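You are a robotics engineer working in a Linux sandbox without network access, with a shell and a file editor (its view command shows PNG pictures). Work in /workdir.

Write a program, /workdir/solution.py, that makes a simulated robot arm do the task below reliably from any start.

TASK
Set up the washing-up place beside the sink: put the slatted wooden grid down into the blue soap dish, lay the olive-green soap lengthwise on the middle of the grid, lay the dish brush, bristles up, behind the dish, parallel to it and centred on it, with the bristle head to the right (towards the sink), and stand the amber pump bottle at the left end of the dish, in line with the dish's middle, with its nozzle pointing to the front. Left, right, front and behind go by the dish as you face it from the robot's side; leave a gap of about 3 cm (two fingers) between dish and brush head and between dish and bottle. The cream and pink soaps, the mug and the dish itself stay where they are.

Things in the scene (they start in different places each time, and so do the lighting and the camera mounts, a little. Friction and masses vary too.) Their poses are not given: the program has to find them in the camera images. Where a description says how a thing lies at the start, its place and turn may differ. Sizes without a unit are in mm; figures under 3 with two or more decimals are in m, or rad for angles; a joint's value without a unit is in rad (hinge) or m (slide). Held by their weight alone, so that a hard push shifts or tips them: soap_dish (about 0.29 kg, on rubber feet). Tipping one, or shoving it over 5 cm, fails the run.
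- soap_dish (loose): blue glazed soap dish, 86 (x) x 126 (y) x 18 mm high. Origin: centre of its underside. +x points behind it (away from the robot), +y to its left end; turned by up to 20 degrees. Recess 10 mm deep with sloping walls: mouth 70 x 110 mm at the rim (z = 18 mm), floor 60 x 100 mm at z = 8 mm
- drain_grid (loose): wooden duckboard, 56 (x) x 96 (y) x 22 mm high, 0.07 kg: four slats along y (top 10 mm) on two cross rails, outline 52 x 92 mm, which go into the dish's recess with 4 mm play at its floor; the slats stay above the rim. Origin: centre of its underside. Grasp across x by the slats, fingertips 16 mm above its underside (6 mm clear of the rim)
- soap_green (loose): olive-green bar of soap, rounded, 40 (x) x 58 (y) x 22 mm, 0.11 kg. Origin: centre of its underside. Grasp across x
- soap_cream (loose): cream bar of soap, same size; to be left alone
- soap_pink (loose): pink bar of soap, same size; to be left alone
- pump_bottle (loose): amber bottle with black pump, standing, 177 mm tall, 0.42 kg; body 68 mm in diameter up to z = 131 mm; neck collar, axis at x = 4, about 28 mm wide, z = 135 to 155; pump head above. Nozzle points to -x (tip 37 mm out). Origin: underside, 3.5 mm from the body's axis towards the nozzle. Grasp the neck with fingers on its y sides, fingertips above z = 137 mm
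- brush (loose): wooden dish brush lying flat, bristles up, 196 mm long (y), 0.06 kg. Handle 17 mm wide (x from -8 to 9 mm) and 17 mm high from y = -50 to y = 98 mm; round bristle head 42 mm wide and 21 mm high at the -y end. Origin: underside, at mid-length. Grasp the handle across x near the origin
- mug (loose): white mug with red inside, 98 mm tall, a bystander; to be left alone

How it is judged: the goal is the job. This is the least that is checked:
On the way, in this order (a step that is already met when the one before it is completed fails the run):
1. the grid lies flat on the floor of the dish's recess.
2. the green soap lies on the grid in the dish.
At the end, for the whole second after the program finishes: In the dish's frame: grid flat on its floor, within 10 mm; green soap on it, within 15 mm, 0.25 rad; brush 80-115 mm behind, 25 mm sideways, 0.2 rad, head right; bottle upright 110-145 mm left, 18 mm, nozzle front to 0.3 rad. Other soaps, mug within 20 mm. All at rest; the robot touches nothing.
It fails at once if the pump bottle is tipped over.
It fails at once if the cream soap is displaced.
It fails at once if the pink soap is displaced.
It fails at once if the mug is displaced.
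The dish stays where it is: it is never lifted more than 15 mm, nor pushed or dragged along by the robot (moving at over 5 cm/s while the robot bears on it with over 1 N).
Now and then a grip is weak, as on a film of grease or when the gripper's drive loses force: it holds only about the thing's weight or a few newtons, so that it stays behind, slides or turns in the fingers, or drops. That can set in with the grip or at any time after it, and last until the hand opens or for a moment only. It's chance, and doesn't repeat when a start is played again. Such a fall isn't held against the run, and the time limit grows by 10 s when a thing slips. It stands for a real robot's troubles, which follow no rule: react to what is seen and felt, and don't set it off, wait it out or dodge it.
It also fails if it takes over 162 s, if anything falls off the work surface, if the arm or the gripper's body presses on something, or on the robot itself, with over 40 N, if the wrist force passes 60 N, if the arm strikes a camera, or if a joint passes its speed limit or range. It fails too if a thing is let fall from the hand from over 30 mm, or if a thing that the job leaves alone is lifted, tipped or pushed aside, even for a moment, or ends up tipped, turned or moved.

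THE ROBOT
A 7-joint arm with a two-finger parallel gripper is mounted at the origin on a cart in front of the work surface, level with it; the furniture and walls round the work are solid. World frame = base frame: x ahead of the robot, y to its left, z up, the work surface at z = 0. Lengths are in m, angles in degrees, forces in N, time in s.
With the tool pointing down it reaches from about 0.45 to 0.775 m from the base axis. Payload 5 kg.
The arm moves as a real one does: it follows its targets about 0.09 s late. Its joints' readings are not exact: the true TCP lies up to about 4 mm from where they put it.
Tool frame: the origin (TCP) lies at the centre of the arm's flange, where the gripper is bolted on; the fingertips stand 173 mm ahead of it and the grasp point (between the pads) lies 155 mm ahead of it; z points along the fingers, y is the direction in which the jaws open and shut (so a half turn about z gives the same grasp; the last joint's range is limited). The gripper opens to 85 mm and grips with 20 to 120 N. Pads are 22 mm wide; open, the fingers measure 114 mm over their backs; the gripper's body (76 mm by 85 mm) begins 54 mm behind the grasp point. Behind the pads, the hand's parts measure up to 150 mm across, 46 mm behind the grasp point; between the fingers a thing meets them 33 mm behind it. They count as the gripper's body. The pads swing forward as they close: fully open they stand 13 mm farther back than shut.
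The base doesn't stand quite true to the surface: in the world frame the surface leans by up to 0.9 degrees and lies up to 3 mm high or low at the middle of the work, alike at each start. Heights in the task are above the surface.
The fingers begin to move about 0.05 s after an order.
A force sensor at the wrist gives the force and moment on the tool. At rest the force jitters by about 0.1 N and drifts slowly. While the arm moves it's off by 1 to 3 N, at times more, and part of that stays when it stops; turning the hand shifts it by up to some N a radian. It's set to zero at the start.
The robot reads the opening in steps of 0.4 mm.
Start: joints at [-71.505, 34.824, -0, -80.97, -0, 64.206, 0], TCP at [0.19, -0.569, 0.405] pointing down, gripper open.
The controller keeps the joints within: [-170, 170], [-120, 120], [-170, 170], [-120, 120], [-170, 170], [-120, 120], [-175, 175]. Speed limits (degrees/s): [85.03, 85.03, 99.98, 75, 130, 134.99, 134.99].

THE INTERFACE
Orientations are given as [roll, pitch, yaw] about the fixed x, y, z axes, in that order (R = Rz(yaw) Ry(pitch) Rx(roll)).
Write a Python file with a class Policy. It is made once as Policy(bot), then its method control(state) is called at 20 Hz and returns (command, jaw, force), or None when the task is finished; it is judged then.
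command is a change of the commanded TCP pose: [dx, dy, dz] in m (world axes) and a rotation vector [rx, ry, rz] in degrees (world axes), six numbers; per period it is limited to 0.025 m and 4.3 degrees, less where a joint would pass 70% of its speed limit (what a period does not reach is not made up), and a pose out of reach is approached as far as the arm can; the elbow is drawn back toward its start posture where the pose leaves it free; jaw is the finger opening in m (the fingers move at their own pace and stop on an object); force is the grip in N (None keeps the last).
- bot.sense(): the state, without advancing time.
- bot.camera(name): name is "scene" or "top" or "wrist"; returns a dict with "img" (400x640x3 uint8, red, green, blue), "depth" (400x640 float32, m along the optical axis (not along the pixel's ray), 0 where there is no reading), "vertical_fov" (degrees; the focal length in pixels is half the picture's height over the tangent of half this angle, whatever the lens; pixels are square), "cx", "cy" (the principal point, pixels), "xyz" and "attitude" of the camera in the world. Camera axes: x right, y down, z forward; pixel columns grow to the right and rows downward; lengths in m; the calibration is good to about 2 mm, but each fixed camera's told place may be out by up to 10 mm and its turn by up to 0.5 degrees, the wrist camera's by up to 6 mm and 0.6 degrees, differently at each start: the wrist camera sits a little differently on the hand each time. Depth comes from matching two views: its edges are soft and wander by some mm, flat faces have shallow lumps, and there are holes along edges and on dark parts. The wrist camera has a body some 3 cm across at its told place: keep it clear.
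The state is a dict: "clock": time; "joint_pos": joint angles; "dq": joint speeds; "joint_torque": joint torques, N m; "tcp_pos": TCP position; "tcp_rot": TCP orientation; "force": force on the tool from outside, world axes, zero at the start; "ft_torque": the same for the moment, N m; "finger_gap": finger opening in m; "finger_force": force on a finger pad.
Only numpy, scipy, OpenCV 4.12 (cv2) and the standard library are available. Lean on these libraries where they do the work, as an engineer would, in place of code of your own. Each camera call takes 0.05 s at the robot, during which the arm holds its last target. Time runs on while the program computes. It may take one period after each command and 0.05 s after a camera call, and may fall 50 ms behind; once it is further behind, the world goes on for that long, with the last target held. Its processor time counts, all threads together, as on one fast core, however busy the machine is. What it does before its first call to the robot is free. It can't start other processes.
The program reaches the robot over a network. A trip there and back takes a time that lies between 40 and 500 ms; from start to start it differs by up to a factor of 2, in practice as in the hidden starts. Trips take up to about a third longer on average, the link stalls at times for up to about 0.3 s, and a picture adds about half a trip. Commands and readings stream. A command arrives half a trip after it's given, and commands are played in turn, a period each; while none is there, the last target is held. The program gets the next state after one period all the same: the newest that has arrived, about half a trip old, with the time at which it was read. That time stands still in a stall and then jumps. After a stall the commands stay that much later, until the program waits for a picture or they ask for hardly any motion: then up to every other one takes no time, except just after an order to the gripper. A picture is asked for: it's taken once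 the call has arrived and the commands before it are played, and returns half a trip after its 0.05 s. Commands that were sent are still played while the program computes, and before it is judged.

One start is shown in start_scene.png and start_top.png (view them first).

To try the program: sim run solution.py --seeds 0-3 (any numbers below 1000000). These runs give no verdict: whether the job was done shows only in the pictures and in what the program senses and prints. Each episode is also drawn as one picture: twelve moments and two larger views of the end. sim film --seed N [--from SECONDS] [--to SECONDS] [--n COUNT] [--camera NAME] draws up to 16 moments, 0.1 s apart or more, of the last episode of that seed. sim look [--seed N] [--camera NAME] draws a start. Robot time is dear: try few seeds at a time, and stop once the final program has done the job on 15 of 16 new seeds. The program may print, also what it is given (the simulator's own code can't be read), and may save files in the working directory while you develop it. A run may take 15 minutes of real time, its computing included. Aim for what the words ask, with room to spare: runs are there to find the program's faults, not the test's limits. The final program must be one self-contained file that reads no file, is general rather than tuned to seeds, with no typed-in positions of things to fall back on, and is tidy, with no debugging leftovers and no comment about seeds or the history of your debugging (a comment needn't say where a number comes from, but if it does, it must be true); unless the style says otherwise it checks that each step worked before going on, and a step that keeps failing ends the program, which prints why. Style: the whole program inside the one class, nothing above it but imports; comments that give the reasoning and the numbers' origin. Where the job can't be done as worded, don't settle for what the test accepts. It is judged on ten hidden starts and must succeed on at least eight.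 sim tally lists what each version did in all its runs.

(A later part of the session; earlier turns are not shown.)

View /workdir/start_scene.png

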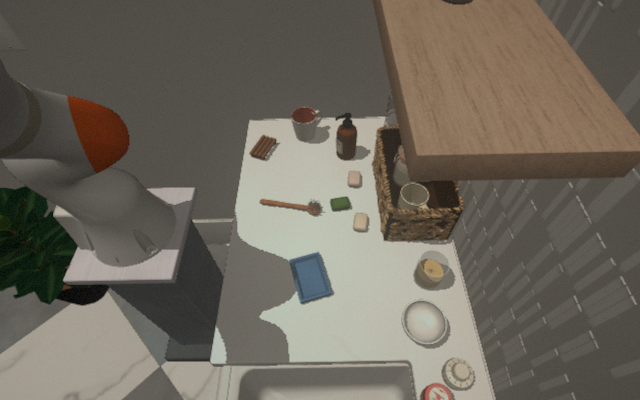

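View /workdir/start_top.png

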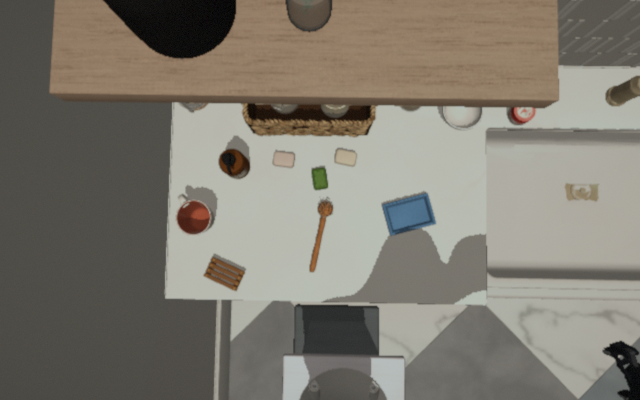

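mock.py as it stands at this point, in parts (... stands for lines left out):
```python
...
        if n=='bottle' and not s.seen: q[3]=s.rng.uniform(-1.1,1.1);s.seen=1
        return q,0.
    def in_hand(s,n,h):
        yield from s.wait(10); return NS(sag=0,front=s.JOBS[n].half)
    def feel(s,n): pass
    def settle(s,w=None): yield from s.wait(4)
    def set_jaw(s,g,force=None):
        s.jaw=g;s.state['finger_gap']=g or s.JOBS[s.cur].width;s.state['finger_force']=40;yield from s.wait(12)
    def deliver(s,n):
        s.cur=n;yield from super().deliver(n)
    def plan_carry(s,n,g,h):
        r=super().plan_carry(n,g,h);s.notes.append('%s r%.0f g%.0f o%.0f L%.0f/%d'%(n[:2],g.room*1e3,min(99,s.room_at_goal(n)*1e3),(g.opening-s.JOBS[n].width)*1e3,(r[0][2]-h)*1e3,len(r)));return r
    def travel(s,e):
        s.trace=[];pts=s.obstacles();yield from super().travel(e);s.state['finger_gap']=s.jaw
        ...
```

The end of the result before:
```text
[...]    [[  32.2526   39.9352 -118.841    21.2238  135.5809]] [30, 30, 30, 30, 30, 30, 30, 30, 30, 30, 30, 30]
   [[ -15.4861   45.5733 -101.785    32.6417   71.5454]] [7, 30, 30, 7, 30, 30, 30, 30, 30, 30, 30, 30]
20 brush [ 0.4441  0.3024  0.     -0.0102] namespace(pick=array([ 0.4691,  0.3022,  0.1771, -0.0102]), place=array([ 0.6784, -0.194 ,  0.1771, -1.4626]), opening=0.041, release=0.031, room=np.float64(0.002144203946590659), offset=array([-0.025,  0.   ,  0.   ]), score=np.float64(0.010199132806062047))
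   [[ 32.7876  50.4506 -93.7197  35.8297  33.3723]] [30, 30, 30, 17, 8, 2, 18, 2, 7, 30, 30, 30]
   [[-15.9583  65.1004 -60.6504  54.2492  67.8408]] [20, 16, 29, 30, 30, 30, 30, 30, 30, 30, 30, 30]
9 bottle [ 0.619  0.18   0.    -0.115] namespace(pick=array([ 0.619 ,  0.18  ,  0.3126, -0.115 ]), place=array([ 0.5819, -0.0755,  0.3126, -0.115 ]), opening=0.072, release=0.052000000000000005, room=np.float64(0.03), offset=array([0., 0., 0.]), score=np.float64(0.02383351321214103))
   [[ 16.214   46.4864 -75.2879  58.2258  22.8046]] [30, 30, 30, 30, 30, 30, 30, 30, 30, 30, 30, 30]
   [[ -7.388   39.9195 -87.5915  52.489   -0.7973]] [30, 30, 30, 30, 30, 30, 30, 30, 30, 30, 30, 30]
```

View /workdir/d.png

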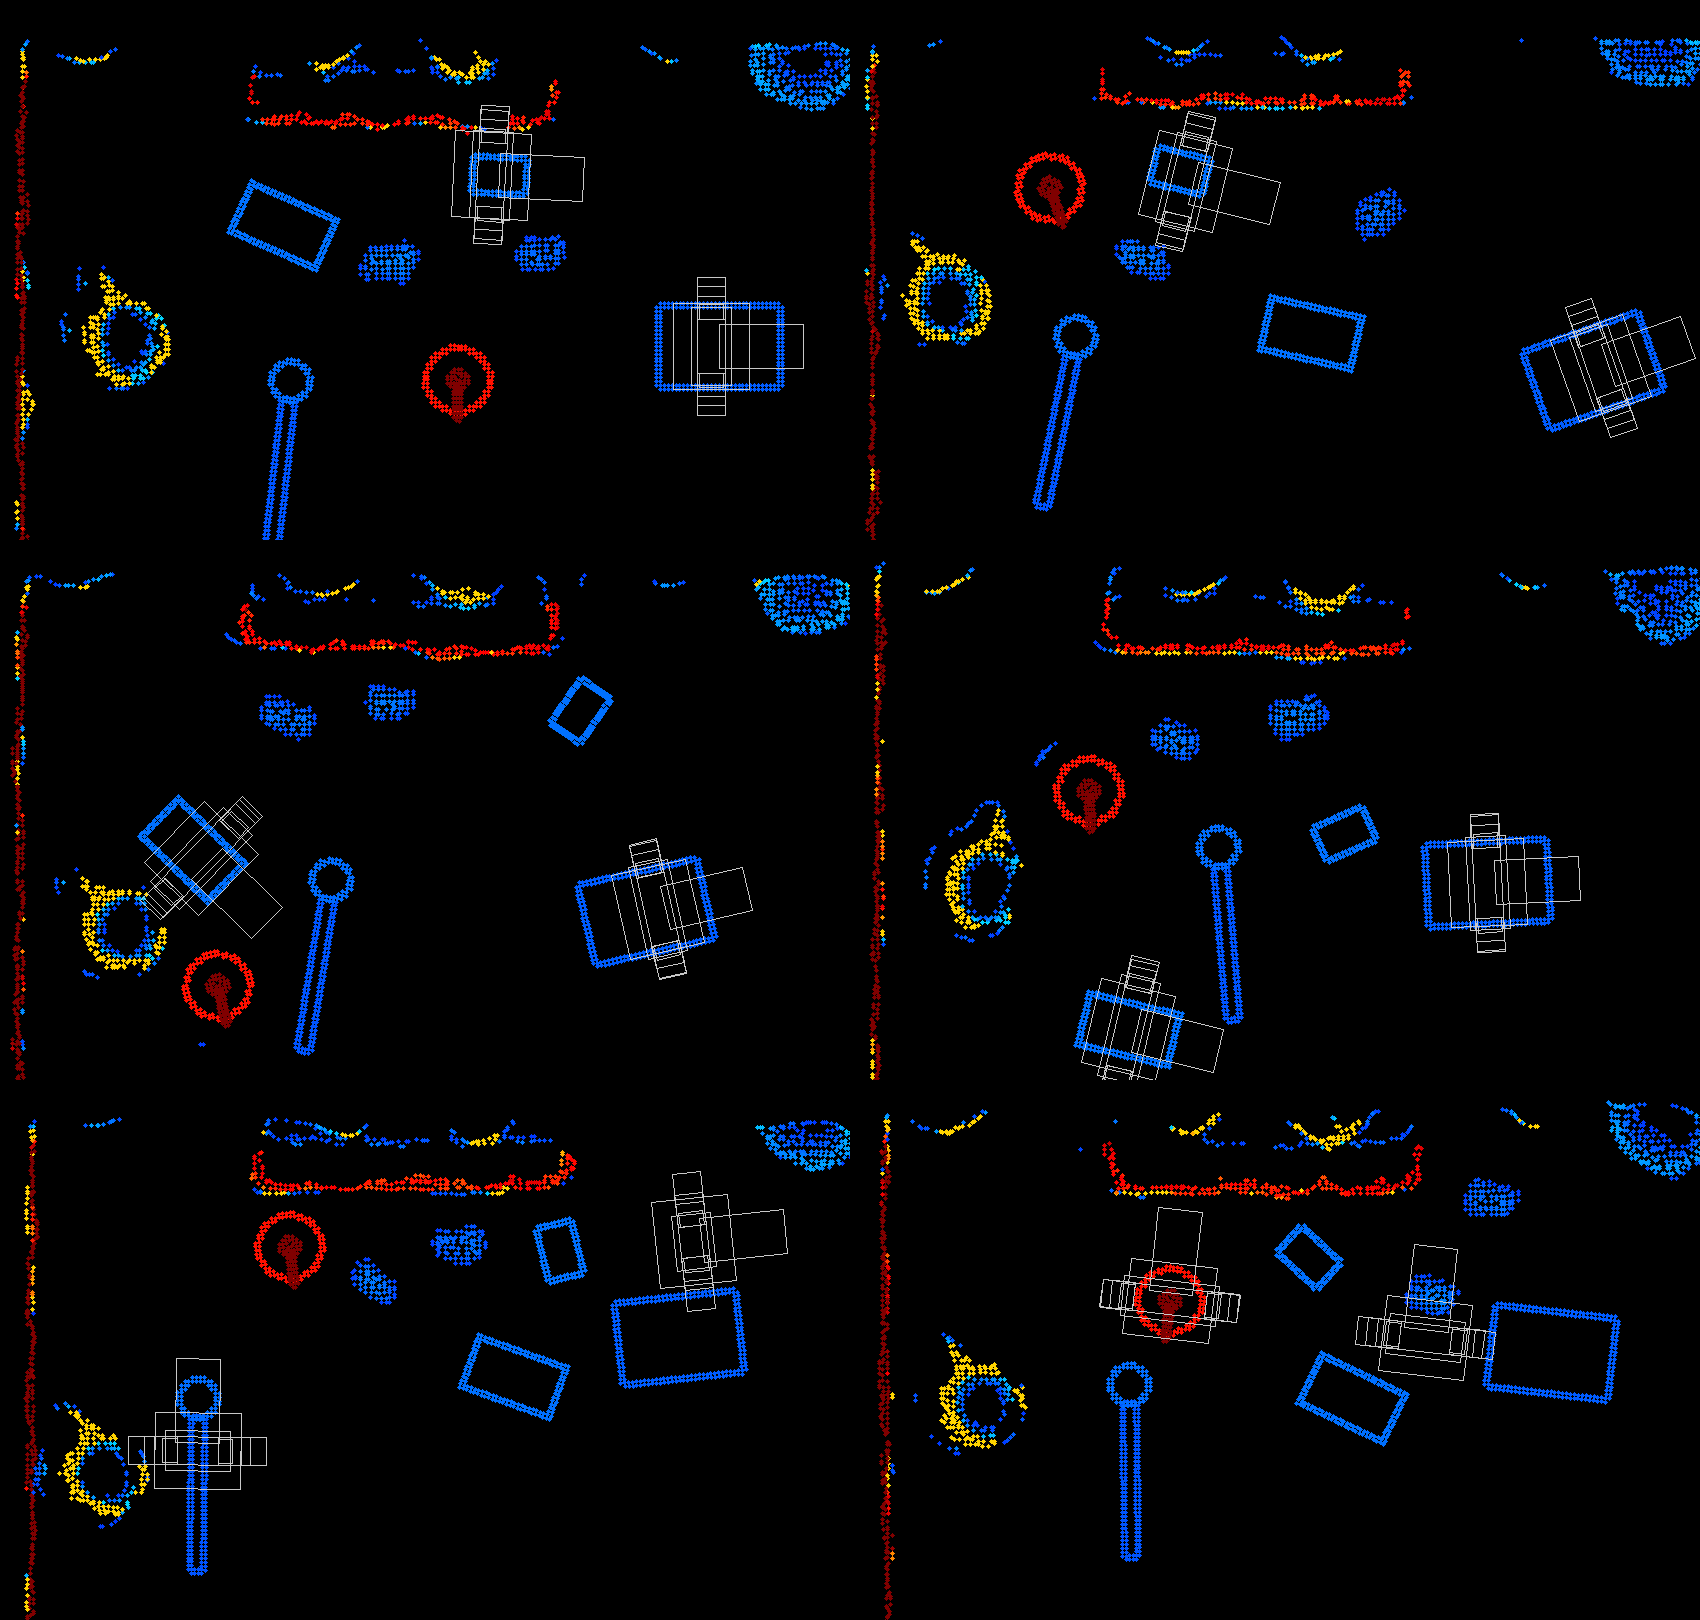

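```bash
cd /workdir; python3 - <<'E'
s=open('solution.py').read()
def rep(a,b,n=1):
    global s
    assert s.count(a)==n,(a,s.count(a))
    s=s.replace(a,b)
def between(a,b,new):
    global s
    i=s.index(a);j=s.index(b,i);s=s[:i]+new+s[j:]
rep("shifts=(0, 0.012, -0.012),","shifts=(0, 0.012, -0.012, 0.024, -0.024, 0.034, -0.034),\n                               ")
rep("shifts=(0.01, -0.005, 0.025),","shifts=(0.01, -0.005, 0.025, -0.02, 0.036, -0.04, -0.06),\n                                ")
rep("        self.things = {}\n","        self.things = {}\n        self.nudges = {}  # Shifts of goals that a bystander stands in, in the dish's frame.\n")
rep('''    def deliver(self, name):
''','''    def deliver(self, name):
        if not self.JOBS[name].symmetric:  # The brush and the bottle go onto the open counter.
            yield from self.clear_goal(name)
''')
rep('''        return dish + np.r_[self.turn([x, y], dish[3]), z, yaw]
''','''        return dish + np.r_[self.turn(np.array([x, y]) + self.nudges.get(name, 0), dish[3]), z, yaw]

    def clear_goal(self, name):
        """If a bystander reaches into a goal, moves the goal as little as leaves 5 mm between them:
        at most 14 mm each way, beyond which the thing would no longer be in its place."""
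        def room(nudge):
            self.nudges[name] = np.array(nudge)
            return self.distance(name, self.goal(name), self.clutter[:, :2]).min()

        if room((0, 0)) > 0.015:
            return
        goal = self.goal(name)
        nearest = self.clutter[np.argmin(self.distance(name, goal, self.clutter[:, :2]))]
        view = yield from self.look(nearest, self.pose[3], back=0.05, height=0.265)
        self.update_clutter(view)
        nudges = itertools.product(np.arange(-0.014, 0.0141, 0.002), np.arange(-0.010, 0.0141, 0.002))
        best = max(nudges, key=lambda nudge: min(room(nudge), 0.005) - 0.1 * np.hypot(*nudge))
        if room(best) < 0:
            raise self.GiveUp(f"something that must stay where it is takes up the {name}'s place")
        if np.hypot(*best) > 0.001:
            print(f"A bystander is in the way: the {name} goes {1000 * np.hypot(*best):.0f} mm beside its proper place.")
''')
between("    def transfer(","        yield from self.move([grasp.pick]",'''    def transfer(self, name):
        """One attempt at moving a thing. Ends with the hand empty and the thing's likely place noted."""
        job, grasp = self.JOBS[name], self.choose_grasp(name)
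        if min(grasp.room, self.room_at_goal(name)) < -self.SLACK:
            raise self.GiveUp(f"there is no room to grip the {name} or to put it down")
        yield from self.preshape(grasp.opening)
        yield from self.travel(self.above(name, grasp.pick, grasp.opening))
''')
rep('''self.state["finger_gap"] - job.width) > 0.006''','''self.state["finger_gap"] - grasp.width) > 0.006''')
rep("        hang = grasp.pick[2] - self.things[name][2]  # TCP above the underside.\n","")
rep("self.plan_carry(name, grasp, hang)","self.plan_carry(name, grasp)")
rep("def plan_carry(self, name, grasp, hang)","def plan_carry(self, name, grasp)")
rep("self.in_hand(name, hang)","self.in_hand(name, grasp)",2)
rep("hold.front - job.half -","hold.front - grasp.half -")
rep("self.things[name][2] + hang + hold.sag","self.things[name][2] + grasp.hang + hold.sag")
rep("self.load(name, grasp, hang)","self.load(name, grasp, grasp.hang)")
rep("self.hand_room(poses, job.width, points)","self.hand_room(poses, grasp.width, points)")
rep("lift + hang, pose[3]","lift + grasp.hang, pose[3]")
rep("def in_hand(self, name, hang)","def in_hand(self, name, grasp)")
rep('self.state["finger_gap"] < job.width - 0.009','self.state["finger_gap"] < grasp.width - 0.009')
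rep("self.pose[2] - hang + job.top","self.pose[2] - grasp.hang + job.top")
rep("else job.width / 2 - 0.005","else grasp.width / 2 - 0.005")
rep('''{"grid": 0.04, "soap": 0.018, "brush": 0.03, "bottle": 0.009}[name]
        slices = [(s, drop[mine & (abs(x - s) < 0.0015)]) for s in np.arange(-span, span, 0.003)]
''','''{"brush": 0.03, "bottle": 0.009}.get(name, grasp.half - 0.009)
        centre = grasp.offset[0] if job.symmetric else 0
        x, drop = x[mine], drop[mine]
        slices = [(s, drop[abs(x - s) < 0.0015]) for s in centre + np.arange(-span, span, 0.003)]
''')
rep("abs(slope) * job.half","abs(slope) * (grasp.half + abs(grasp.offset[0]))")
rep("top = mine & (abs(drop - middle - slope * x) < 0.008)","top = abs(drop - middle - slope * x) < 0.008")
# looking
between("        self.jaw = self.OPEN\n        for attempt","            found = self.find_near(view, name)",'''        # With the camera over a thing, its outline is that of its top. The brush is so long that it
        # needs more height, as does a thing that was not where expected. The open fingers pass
        # 11 mm over the pump.
        back, height = {"grid": (0.025, 0.265), "soap": (0.035, 0.265), "brush": (0.012, 0.3), "bottle": (0.045, 0.348)}[name]
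        for attempt in range(4):
            pose = self.things[name]
            view = yield from self.look(pose, yaw, back, max(height, 0.33) if attempt == 1 else height)
''')
rep("    def in_hand(",'''    def look(self, spot, yaw, back, height):
        """Brings the open hand over a spot, turned or raised further if it must, and takes a picture."""
        yaws = yaw + np.radians([0, 30, -30, 60, -60, 90, -90, 180])
        yield from self.travel(self.look_pose(spot, yaws, back, (height, height + 0.015, max(height + 0.03, 0.33), 0.375)))
        yield from self.preshape(self.OPEN)
        return self.wrist_view((yield from self.snap()))

    def in_hand(''')
rep("        room = self.hand_room(poses, self.OPEN, self.obstacles())\n","""        points = self.obstacles()
        room = np.minimum(self.hand_room(poses, self.jaw, points), self.hand_room(poses, self.OPEN, points))
""")
between("        seen = [self.find_near(self.wrist_view(picture)","        seen = [found[0]",'''        views = [self.wrist_view(picture) for picture in pictures]
        seen = [self.find_near(view, "dish") for view in views]
''')
rep('''        self.things["dish"] = dish
''','''        self.things["dish"] = dish
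        for view in views:
            self.update_clutter(view, allowance=0.015)
''')
between("    def clutter_in","    def update_clutter",'''    def clutter_in(self, view, step, allowance):
        """Points of everything that is farther than `allowance` from the known things. High points
        across a jump in depth of more than `step` float in the air and are left out."""
        jump = cv2.morphologyEx(np.nan_to_num(view.depth), cv2.MORPH_GRADIENT, np.ones((3, 3), np.uint8))
        solid = (jump < step) | (view.height < 0.03)
        points = view.points[view.usable & solid & (view.height > 0.012) & (view.height < 0.3)]
        points = self.thin(points[(points[:, 0] > 0.27) & (points[:, 0] < 0.85) & (abs(points[:, 1]) < 0.6)])
        for name, pose in self.things.items():
            points = points[self.distance(name, pose, points[:, :2]) > allowance + 0.011 * (name == "bottle")]
        # Stray depth readings stand alone; a real thing, even a wall seen edge-on, has neighbours.
        points = points[KDTree(points[:, :2]).query_ball_point(points[:, :2], 0.011, return_length=True) > 3]
        # Thin walls read low, so whatever is clearly taller than a soap counts as at least mug-high.
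        points[(points[:, 2] > 0.04) & (points[:, 2] < 0.1), 2] = 0.1
        return points

    def bridge(self, points):
        """Closes gaps of up to 55 mm in tall things: dark wicker and thin rims leave holes in the depth."""
        tall = points[points[:, 2] > 0.04]
        corners = tall[Delaunay(tall[:, :2], qhull_options="QJ").simplices]
        a, b = corners.reshape(-1, 3), np.roll(corners, 1, axis=1).reshape(-1, 3)
        short = np.linalg.norm((b - a)[:, :2], axis=1) < 0.055
        between = a[short] + np.linspace(0, 1, 10)[:, None, None] * (b - a)[short]
        return self.thin(np.vstack([points, *between]))

    @staticmethod
    def thin(points):
        """One point per 4 mm cell, at its centre, as high as the highest in it."""
        points = points[np.argsort(-points[:, 2])]
        cells = np.round(points[:, :2] / 0.004)
        first = np.unique(cells @ [1, 1000], return_index=True)[1]
        return np.c_[0.004 * cells[first], points[first, 2]]

''')
rep("self.clutter_in(view, least=0.012, step=0.03)","self.bridge(self.clutter_in(view, step=0.03, allowance=0.007))")
rep("def update_clutter(self, view):","def update_clutter(self, view, allowance=0.008):")
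rep("self.clutter_in(view, least=0.008, step=0.005)","self.clutter_in(view, 0.005, allowance)")
rep("import KDTree","import Delaunay, KDTree")
between("        sign = np.cos(grasp.offset[2])","    def outline(",'''        if self.JOBS[name].symmetric:
            return [(grasp.offset[0], 0, grasp.half, grasp.width / 2, 0.002, reach)]
        return [(grasp.offset[0] + np.cos(grasp.offset[2]) * part[0], 0, *part[1:4], reach) for part in self.SHAPES[name]]

''')
rep("(q[:, 2] > -119)","(q[:, 2] > -119.6)")
rep("abs(q[:, 4]) < 168","abs(q[:, 4]) < 171")
rep('''        return np.where(self.reachable(poses), np.minimum(shelf, self.clearance(poses, self.hand(gap), points)), -1.0)
''','''        # The elbow's stop keeps the wrist 410 mm from the shoulder, level with which the TCP is at
        # 234 mm. A lower pose has to be reached through that level.
        inside = np.hypot(np.hypot(*poses[:, :2].T), np.maximum(poses[:, 2] - 0.234, 0)) - 0.411
        room = np.min([shelf, inside, self.clearance(poses, self.hand(gap), points)], axis=0)
        return np.where(self.reachable(poses), room, -1.0)
''')
between("    def choose_grasp","    def room_at_goal",'''    def choose_grasp(self, name):
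        """The grip (which way round, where, how wide open) with the most room at both ends of the
        trip; among roomy ones the most central, with the least turning. `offset` is the thing's x, y
        and yaw in the tool's frame, `hang` the TCP's height above its underside."""
        job, thing, goal = self.JOBS[name], self.things[name], self.goal(name)
        points, options = self.obstacles(without=name), []
        if job.symmetric:  # These fingers come down just above the rim or the grid by design.
            points = points[self.distance("dish", self.things["dish"], points[:, :2]) > 0.002]
        # (turn of the hand from the thing's axis, width gripped, half length, cost). A soap that lies
        # along a wall leaves room only for a grip on its ends, askew if the last joint's range needs it.
        ways = [(turn, job.width, job.half, 0) for turn in (0, np.pi)]
        if name == "soap":
            ways += [(turn + skew, 2 * job.half, job.width / 2, 0.005 + 0.01 * abs(skew))
                     for turn in (np.pi / 2, -np.pi / 2) for skew in (0, 0.09, -0.09, 0.18, -0.18)]
        # (extra opening, sideways offset). Near a wall the hand stands off to one side and the
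        # closing fingers draw the thing to their middle; not so the bottle, which might tip.
        stances = [(0.044, 0), (0.024, 0)] if name == "bottle" else [(0.024, 0), (0.012, 0), (0.026, 0.009), (0.026, -0.009)]
        for (turn, width, half, cost), shift in itertools.product(ways, job.shifts):
            hang, release = job.tip + self.tip(width), width + (0.024 if name == "bottle" else 0.014)
            picks = [self.tool_pose(thing[:2] + self.turn([shift, side], thing[3]), thing[2] + hang, thing[3] + turn)
                     for _, side in (stances if cost == 0 else stances[:1])]
            if cost > 0 and shift != 0:
                continue
            places = [self.tool_pose(goal[:2] + self.turn([shift, 0], yaw), goal[2] + hang, yaw + turn)
                      for yaw in goal[3] + np.array([0, np.pi] if job.symmetric else [0])]
            place_rooms = self.hand_room(places, release, points)
            for pick, (play, side) in zip(picks, stances):
                pick_room = self.hand_room(pick, width + play, points)[0]
                for place, place_room in zip(places, place_rooms):
                    effort = (cost + 0.0005 * (abs(pick[3] - self.pose[3]) + abs(place[3] - pick[3]))
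                              + 0.15 * abs(shift - job.shifts[0]) + 0.25 * abs(side) - 0.1 * play)
                    options.append(SimpleNamespace(
                        pick=pick, place=place, width=width, half=half, hang=hang, opening=width + play, release=release,
                        offset=np.array([-shift * np.cos(turn), 0, -turn]), room=min(pick_room, place_room),
                        score=min(pick_room, 0.01) + min(place_room, 0.01) - effort))
        return max(options, key=lambda option: option.score)

''')
rep("have[-1] - 0.002), -0.002)","have[-1] - 0.002), -self.SLACK - 0.002)")
rep("    MARGIN = 0.015","    SLACK = 0.002  # Overlap with the map that is put down to its 4 mm cells.\n    MARGIN = 0.015")
between("        gaps = {self.jaw","        def raised",'''
        def room(poses):
            return self.hand_room(poses, self.jaw, points)

''')
between("    def settle(","    def set_jaw",'''    def settle(self, watch=None):
        """Waits for the news that the arm has arrived. If the controller has dropped a part of the
        way, that part is ordered again."""
        for _ in range(2):
            for _ in range(40):
                error = self.measured_pose() - self.pose
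                if np.linalg.norm(error[:3]) < 0.0004 and abs(error[3]) < 0.005:
                    return
                yield from self.wait(1)
                if watch:
                    watch()
            target = self.pose
            self.adopt_pose()
            yield from self.move([target], 0.02, watch)
        raise self.GiveUp("the arm does not reach its target")

    def preshape(self, gap):
        """Moves the empty fingers and gives them the time that takes, at a measured 0.15 m/s."""
        periods = int(abs(gap - self.jaw) / 0.15 / self.PERIOD)
        self.jaw = gap
        yield from self.wait(periods)

''')
between("    def adopt_pose","    def step_to",'''    def adopt_pose(self):
        """With the arm at rest: takes its pose as the commanded one."""
        self.pose = self.measured_pose()
        self.attitude = Rotation.from_euler("xyz", self.state["tcp_rot"], degrees=True)

''')
rep('''        self.adopt_pose()
        self.survey()
''','''        self.adopt_pose()
        self.note_mount()
        self.survey()
''')
rep("    def survey(",'''    def note_mount(self):
        """The wrist camera's told place and attitude in the tool's frame."""
        picture = self.bot.camera("wrist")
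        self.mount_place = self.attitude.inv().apply(picture["xyz"] - self.state["tcp_pos"])
        self.mount_turn = self.attitude.inv() * Rotation.from_euler("xyz", picture["attitude"], degrees=True)

    def survey(''')
open('solution.py','w').write(s)
s=open('devtail.py').read()
rep("def plan_carry(s,n,g,h):\n        t=time.process_time();r=super().plan_carry(n,g,h);","def plan_carry(s,n,g):\n        h=g.hang;t=time.process_time();r=super().plan_carry(n,g);")
rep("    def feel(s,n):","    def next_thing(s,t):\n        c=time.process_time();r=super().next_thing(t);s.say('next',r,'cpu %.2f'%(time.process_time()-c));return r\n    def feel(s,n):")
open('devtail.py','w').write(s)
s=open('mock.py').read()
rep("def plan_carry(s,n,g,h):\n        r=super().plan_carry(n,g,h);","def plan_carry(s,n,g):\n        h=g.hang;r=super().plan_carry(n,g);")
rep("front=s.JOBS[n].half","front=h.half+h.offset[0]")
rep("g or s.JOBS[s.cur].width","g or s.g.width")
rep("    def deliver","    def choose_grasp(s,n):\n        s.g=super().choose_grasp(n);return s.g\n    def deliver")
rep("'%s r%.0f g%.0f o%.0f L%.0f/%d'%(n[:2],g.room*1e3,min(99,s.room_at_goal(n)*1e3),","'%s r%.0f s%.0f g%.0f o%.0f L%.0f/%d'%(n[:2],g.room*1e3,g.offset[0]*1e3,min(99,s.distance(n,s.goal(n),s.clutter[:,:2]).min()*1e3),")
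open('mock.py','w').write(s)
E
export OMP_NUM_THREADS=1; seq 0 29 | xargs -P4 -n4 python3 mock.py | sort -n;python3 dbg.py 10,soap 13,soap 14,grid 21,grid 20,brush 9,bottle
```

View /workdir/d.png

```text
0 T58 cpu6.7 least12 [ 0.45 -0.24  0.26] rb0.430 gr r30 s-0 g99 o24 L38/5 | so r30 s-0 g99 o24 L50/2 | br r17 s-10 g99 o24 L25/6 | bo r27 s0 g99 o44 L14/2 ok
A bystander is in the way: the bottle goes 16 mm beside its proper place.
A bystander is in the way: the bottle goes 17 mm beside its proper place.
A bystander is in the way: the brush goes 6 mm beside its proper place.
A bystander is in the way: the brush goes 6 mm beside its proper place.
1 T56 cpu10.7 least12 [ 0.51 -0.11 -0.32] rb0.545 gr r18 s0 g87 o24 L38/6 | so r30 s0 g99 o24 L50/3 | br r17 s-10 g5 o24 L25/6 | bo r17 s0 g28 o44 L14/3 ok
2 T62 cpu8.6 least12 [ 0.55 -0.14 -0.14] rb0.572 gr r12 s0 g68 o26 L38/7 | so r30 s0 g90 o24 L50/3 | br r17 s-10 g8 o24 L25/9 | bo r30 s0 g22 o44 L14/2 ok
3 T53 cpu5.9 least7 [ 0.49 -0.16  0.06] rb0.480 gr r29 s0 g99 o24 L38/3 | so r30 s0 g99 o24 L50/2 | br r17 s-10 g85 o24 L25/3 | bo r30 s0 g99 o44 L14/2 ok
4 T61 cpu7.4 least11 [ 0.56 -0.29 -0.26] rb0.611 gr r15 s-24 g99 o24 L38/2 | so r19 s-0 g99 o24 L50/2 | br r17 s-10 g80 o24 L25/4 | bo r26 s0 g99 o44 L14/3 ok
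5 T56 cpu5.3 least9 [ 0.53 -0.12  0.  ] rb0.531 gr r30 s-0 g95 o24 L38/4 | so r18 s-0 g99 o24 L50/3 | br r17 s-10 g12 o24 L25/6 | bo r30 s0 g63 o44 L14/2 ok
6 T56 cpu5.6 least12 [ 0.45 -0.18 -0.03] rb0.458 gr r23 s-0 g99 o24 L38/9 | so r30 s-0 g99 o24 L50/2 | br r17 s-10 g87 o24 L25/5 | bo r15 s0 g94 o44 L14/2 ok
7 T56 cpu3.6 least12 [ 0.51 -0.27  0.16] rb0.506 gr r25 s0 g99 o24 L38/3 | so r18 s0 g99 o24 L50/2 | br r17 s10 g99 o24 L25/3 | bo r30 s0 g99 o44 L14/2 ok
8 T57 cpu5.9 least11 [ 0.52 -0.2  -0.1 ] rb0.540 gr r13 s-0 g22 o24 L38/6 | so r16 s-0 g41 o24 L50/3 | br r17 s-10 g83 o24 L25/3 | bo r30 s0 g18 o44 L14/3 ok
9 T62 cpu8.9 least7 [ 0.57 -0.2  -0.12] rb0.573 gr r30 s0 g55 o24 L38/2 | so r10 s-0 g77 o26 L50/3 | br r17 s-10 g24 o24 L50/7 | bo r30 s0 g5 o44 L14/3 ok
10 T63 cpu10.9 least1 [ 0.49 -0.22 -0.  ] rb0.502 gr r27 s0 g99 o24 L38/7 | br r17 s10 g53 o24 L50/6 | bo r30 s0 g52 o44 L14/2 | so r1 s0 g99 o42 L50/5 ok
11 T55 cpu5.7 least7 [ 0.53 -0.22  0.1 ] rb0.522 gr r30 s-0 g99 o24 L38/3 | so r30 s-0 g99 o24 L50/2 | br r17 s-10 g40 o24 L25/7 | bo r27 s0 g38 o44 L14/4 ok
12 T54 cpu5.9 least12 [ 0.5  -0.1  -0.33] rb0.541 gr r30 s-0 g99 o24 L38/2 | so r16 s-0 g99 o24 L50/2 | br r17 s-10 g38 o24 L25/4 | bo r30 s0 g21 o44 L14/3 ok
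13 T63 cpu5.7 least5 [ 0.5  -0.14  0.07] rb0.493 gr r11 s0 g83 o24 L38/4 | so r6 s0 g99 o42 L50/4 | br r17 s-10 g5 o24 L25/11 | bo r30 s0 g78 o44 L14/2 ok
14 T55 cpu5.5 least8 [ 0.47 -0.15  0.22] rb0.441 gr r8 s-34 g99 o26 L38/4 | so r12 s-8 g99 o24 L50/2 | br r16 s10 g99 o24 L25/2 | bo r30 s0 g99 o44 L14/2 ok
15 T52 cpu6.3 least12 [ 0.51 -0.21  0.14] rb0.497 gr r30 s-0 g99 o24 L38/2 | so r30 s-0 g99 o24 L50/2 | br r11 s-10 g99 o24 L25/5 | bo r30 s0 g99 o44 L14/3 ok
16 T57 cpu4.6 least12 [ 0.46 -0.28  0.31] rb0.451 gr r24 s0 g99 o24 L38/2 | so r19 s0 g99 o24 L50/3 | br r17 s10 g66 o24 L25/4 | bo r30 s0 g99 o44 L14/2 ok
17 T61 cpu6.0 least7 [ 0.53 -0.27 -0.1 ] rb0.560 gr r30 s0 g99 o24 L38/3 | so r30 s0 g99 o24 L50/4 | br r17 s-10 g99 o24 L25/3 | bo r30 s0 g99 o44 L14/3 ok
18 T56 cpu6.5 least12 [ 0.52 -0.21 -0.25] rb0.563 gr r30 s0 g99 o24 L38/4 | so r22 s0 g99 o24 L50/2 | br r17 s-10 g69 o24 L25/5 | bo r30 s0 g68 o44 L14/2 ok
19 T60 cpu5.8 least12 [ 0.5  -0.15 -0.2 ] rb0.525 gr r25 s-0 g80 o24 L38/2 | so r30 s-0 g94 o24 L50/4 | br r15 s-10 g6 o24 L25/11 | bo r30 s0 g17 o44 L14/2 ok
20 T57 cpu8.5 least10 [ 0.58 -0.18  0.11] rb0.571 gr r30 s0 g99 o24 L38/2 | so r22 s-0 g99 o24 L50/2 | br r11 s60 g61 o24 L25/4 | bo r27 s0 g84 o44 L14/4 ok
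21 T53 cpu5.1 least12 [ 0.5  -0.14  0.05] rb0.491 gr r12 s-12 g99 o24 L38/3 | so r30 s0 g99 o24 L50/2 | br r17 s-10 g88 o24 L25/3 | bo r30 s0 g99 o44 L14/2 ok
22 T62 cpu12.3 least12 [ 0.57 -0.24 -0.21] rb0.605 gr r30 s-0 g99 o24 L38/7 | so r19 s-0 g99 o24 L50/4 | br r17 s-10 g76 o24 L50/7 | bo r30 s0 g45 o44 L14/2 ok
23 T54 cpu6.5 least10 [ 0.52 -0.11 -0.22] rb0.545 gr r13 s-0 g99 o24 L38/3 | so r19 s-0 g99 o24 L50/2 | br r17 s-10 g46 o24 L25/3 | bo r30 s0 g81 o44 L14/3 ok
24 T58 cpu9.3 least12 [ 0.54 -0.21  0.17] rb0.525 gr r12 s0 g99 o24 L38/4 | so r12 s-0 g99 o24 L50/2 | br r17 s-10 g99 o24 L50/5 | bo r30 s0 g99 o44 L14/2 ok
25 T65 cpu5.9 least12 [ 0.51 -0.2  -0.22] rb0.531 gr r30 s-0 g69 o24 L38/5 | so r30 s0 g90 o24 L50/4 | br r17 s-10 g49 o24 L25/9 | bo r30 s0 g2 o44 L14/3 ok
26 T57 cpu3.9 least11 [ 0.47 -0.24  0.34] rb0.445 gr r30 s0 g99 o24 L38/2 | so r20 s0 g99 o42 L50/3 | br r17 s-10 g99 o24 L25/2 | bo r30 s0 g99 o44 L14/3 ok
27 T54 cpu5.1 least12 [ 0.47 -0.19  0.28] rb0.439 gr r10 s-0 g99 o24 L38/5 | so r30 s-0 g99 o24 L50/2 | br r17 s-10 g99 o24 L25/4 | bo r30 s0 g99 o44 L14/2 ok
28 T64 cpu7.0 least7 [ 0.56 -0.28 -0.05] rb0.582 gr r30 s-0 g99 o24 L38/4 | so r10 s0 g99 o24 L50/3 | br r17 s10 g90 o24 L25/5 | bo r30 s0 g80 o44 L14/2 ok
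29 T54 cpu4.6 least6 [ 0.49 -0.2   0.28] rb0.463 gr r16 s0 g99 o24 L38/6 | so r30 s0 g99 o24 L50/2 | br r11 s-10 g99 o24 L25/4 | bo r30 s0 g99 o44 L14/2 ok
10 soap [0.6645 0.0005 0.     1.5181] namespace(pick=array([0.6645, 0.0005, 0.1733, 2.9089]), place=array([ 0.4936, -0.2194,  0.2033, -0.181 ]), width=0.058, half=0.02, hang=np.float64(0.1732502009021613), opening=0.082, release=0.07200000000000001, offset=array([ 0.    ,  0.    , -1.3908]), room=np.float64(0.0007239476745060265), score=np.float64(0.0027005232098303803))
   [[   0.0431   60.673   -71.0982   48.2288 -166.6252]] [20, 18, 17, 30, 30, 30, 12, 18, 0, 30, 23, 30]
   [[-23.9623  46.1172 -97.466   36.4168 -13.5905]] [20, 30, 30, 20, 30, 30, 30, 30, 30, 30, 30, 30]
13 soap [0.6604 0.0978 0.     0.0383] namespace(pick=array([ 0.6604,  0.0978,  0.1733, -1.5325]), place=array([ 0.5018, -0.1382,  0.2033, -3.0708]), width=0.058, half=0.02, hang=np.float64(0.1732502009021613), opening=0.082, release=0.07200000000000001, offset=array([0.    , 0.    , 1.5708]), room=np.float64(0.005666396792882994), score=np.float64(0.012154989632125064))
   [[  8.4192  61.0126 -70.3423  48.645   96.2224]] [30, 30, 30, 23, 15, 5, 25, 10, 30, 30, 30, 30]
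   [[ -15.4026   44.5374 -101.0823   34.3803  160.5423]] [20, 30, 30, 20, 30, 30, 30, 30, 30, 30, 30, 30]
14 grid [0.53   0.307  0.     0.7946] namespace(pick=array([ 0.5602,  0.3249,  0.1832, -2.347 ]), place=array([ 0.4606, -0.113 ,  0.1912, -1.35  ]), width=0.056, half=0.048, hang=np.float64(0.18317416613676482), opening=0.082, release=0.07, offset=array([ 0.034 ,  0.    , -3.1416]), room=np.float64(0.008378323873208781), score=np.float64(0.012580328235768276))
   [[ 30.1147  57.9431 -75.2425  46.8144 164.5883]] [17, 17, 8, 30, 30, 30, 22, 13, 30, 30, 30, 30]
   [[ -13.7838   42.5985 -109.042    28.3595   63.5675]] [7, 30, 30, 7, 30, 30, 30, 30, 30, 30, 30, 30]
21 grid [0.3505 0.2212 0.     1.3382] namespace(pick=array([ 0.3532,  0.2328,  0.1832, -1.8034]), place=array([ 0.4964, -0.1257,  0.1912, -1.519 ]), width=0.056, half=0.048, hang=np.float64(0.18317416613676482), opening=0.08, release=0.07, offset=array([ 0.012 ,  0.    , -3.1416]), room=np.float64(0.012065590747481203), score=np.float64(0.020180074339713684))
   [[  33.3901   40.4298 -117.4394   22.1308  136.7184]] [30, 30, 30, 30, 30, 30, 30, 30, 30, 30, 30, 30]
   [[ -14.2122   45.2984 -102.4432   32.2584   72.8193]] [7, 30, 30, 7, 30, 30, 30, 30, 30, 30, 30, 30]
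20 brush [ 0.4441  0.3024  0.     -0.0102] namespace(pick=array([ 0.3841,  0.303 ,  0.1771, -0.0102]), place=array([ 0.6692, -0.1095,  0.1771, -1.4626]), width=0.017, half=0.098, hang=np.float64(0.1771276288749638), opening=0.041, release=0.031, offset=array([0.06, 0.  , 0.  ]), room=np.float64(0.011189855062423653), score=np.float64(0.010554928859471388))
   [[  38.2715   45.3867 -106.2092   28.4041   38.8562]] [30, 30, 30, 30, 28, 21, 30, 11, 20, 29, 30, 30]
   [[ -9.2918  61.8077 -67.8526  50.3397  74.5073]] [14, 12, 25, 18, 16, 25, 30, 21, 30, 30, 30, 30]
9 bottle [ 0.619  0.18   0.    -0.115] namespace(pick=array([ 0.619 ,  0.18  ,  0.3126, -0.115 ]), place=array([ 0.5819, -0.0755,  0.3126, -0.115 ]), width=0.028, half=0.034, hang=np.float64(0.3125519962851989), opening=0.072, release=0.052000000000000005, offset=array([0., 0., 0.]), room=np.float64(0.03), score=np.float64(0.02383351321214103))
   [[ 16.214   46.4864 -75.2879  58.2258  22.8046]] [30, 30, 30, 30, 30, 30, 30, 30, 30, 30, 30, 30]
   [[ -7.388   39.9195 -87.5915  52.489   -0.7973]] [30, 30, 30, 30, 30, 30, 30, 30, 30, 30, 30, 30]
```

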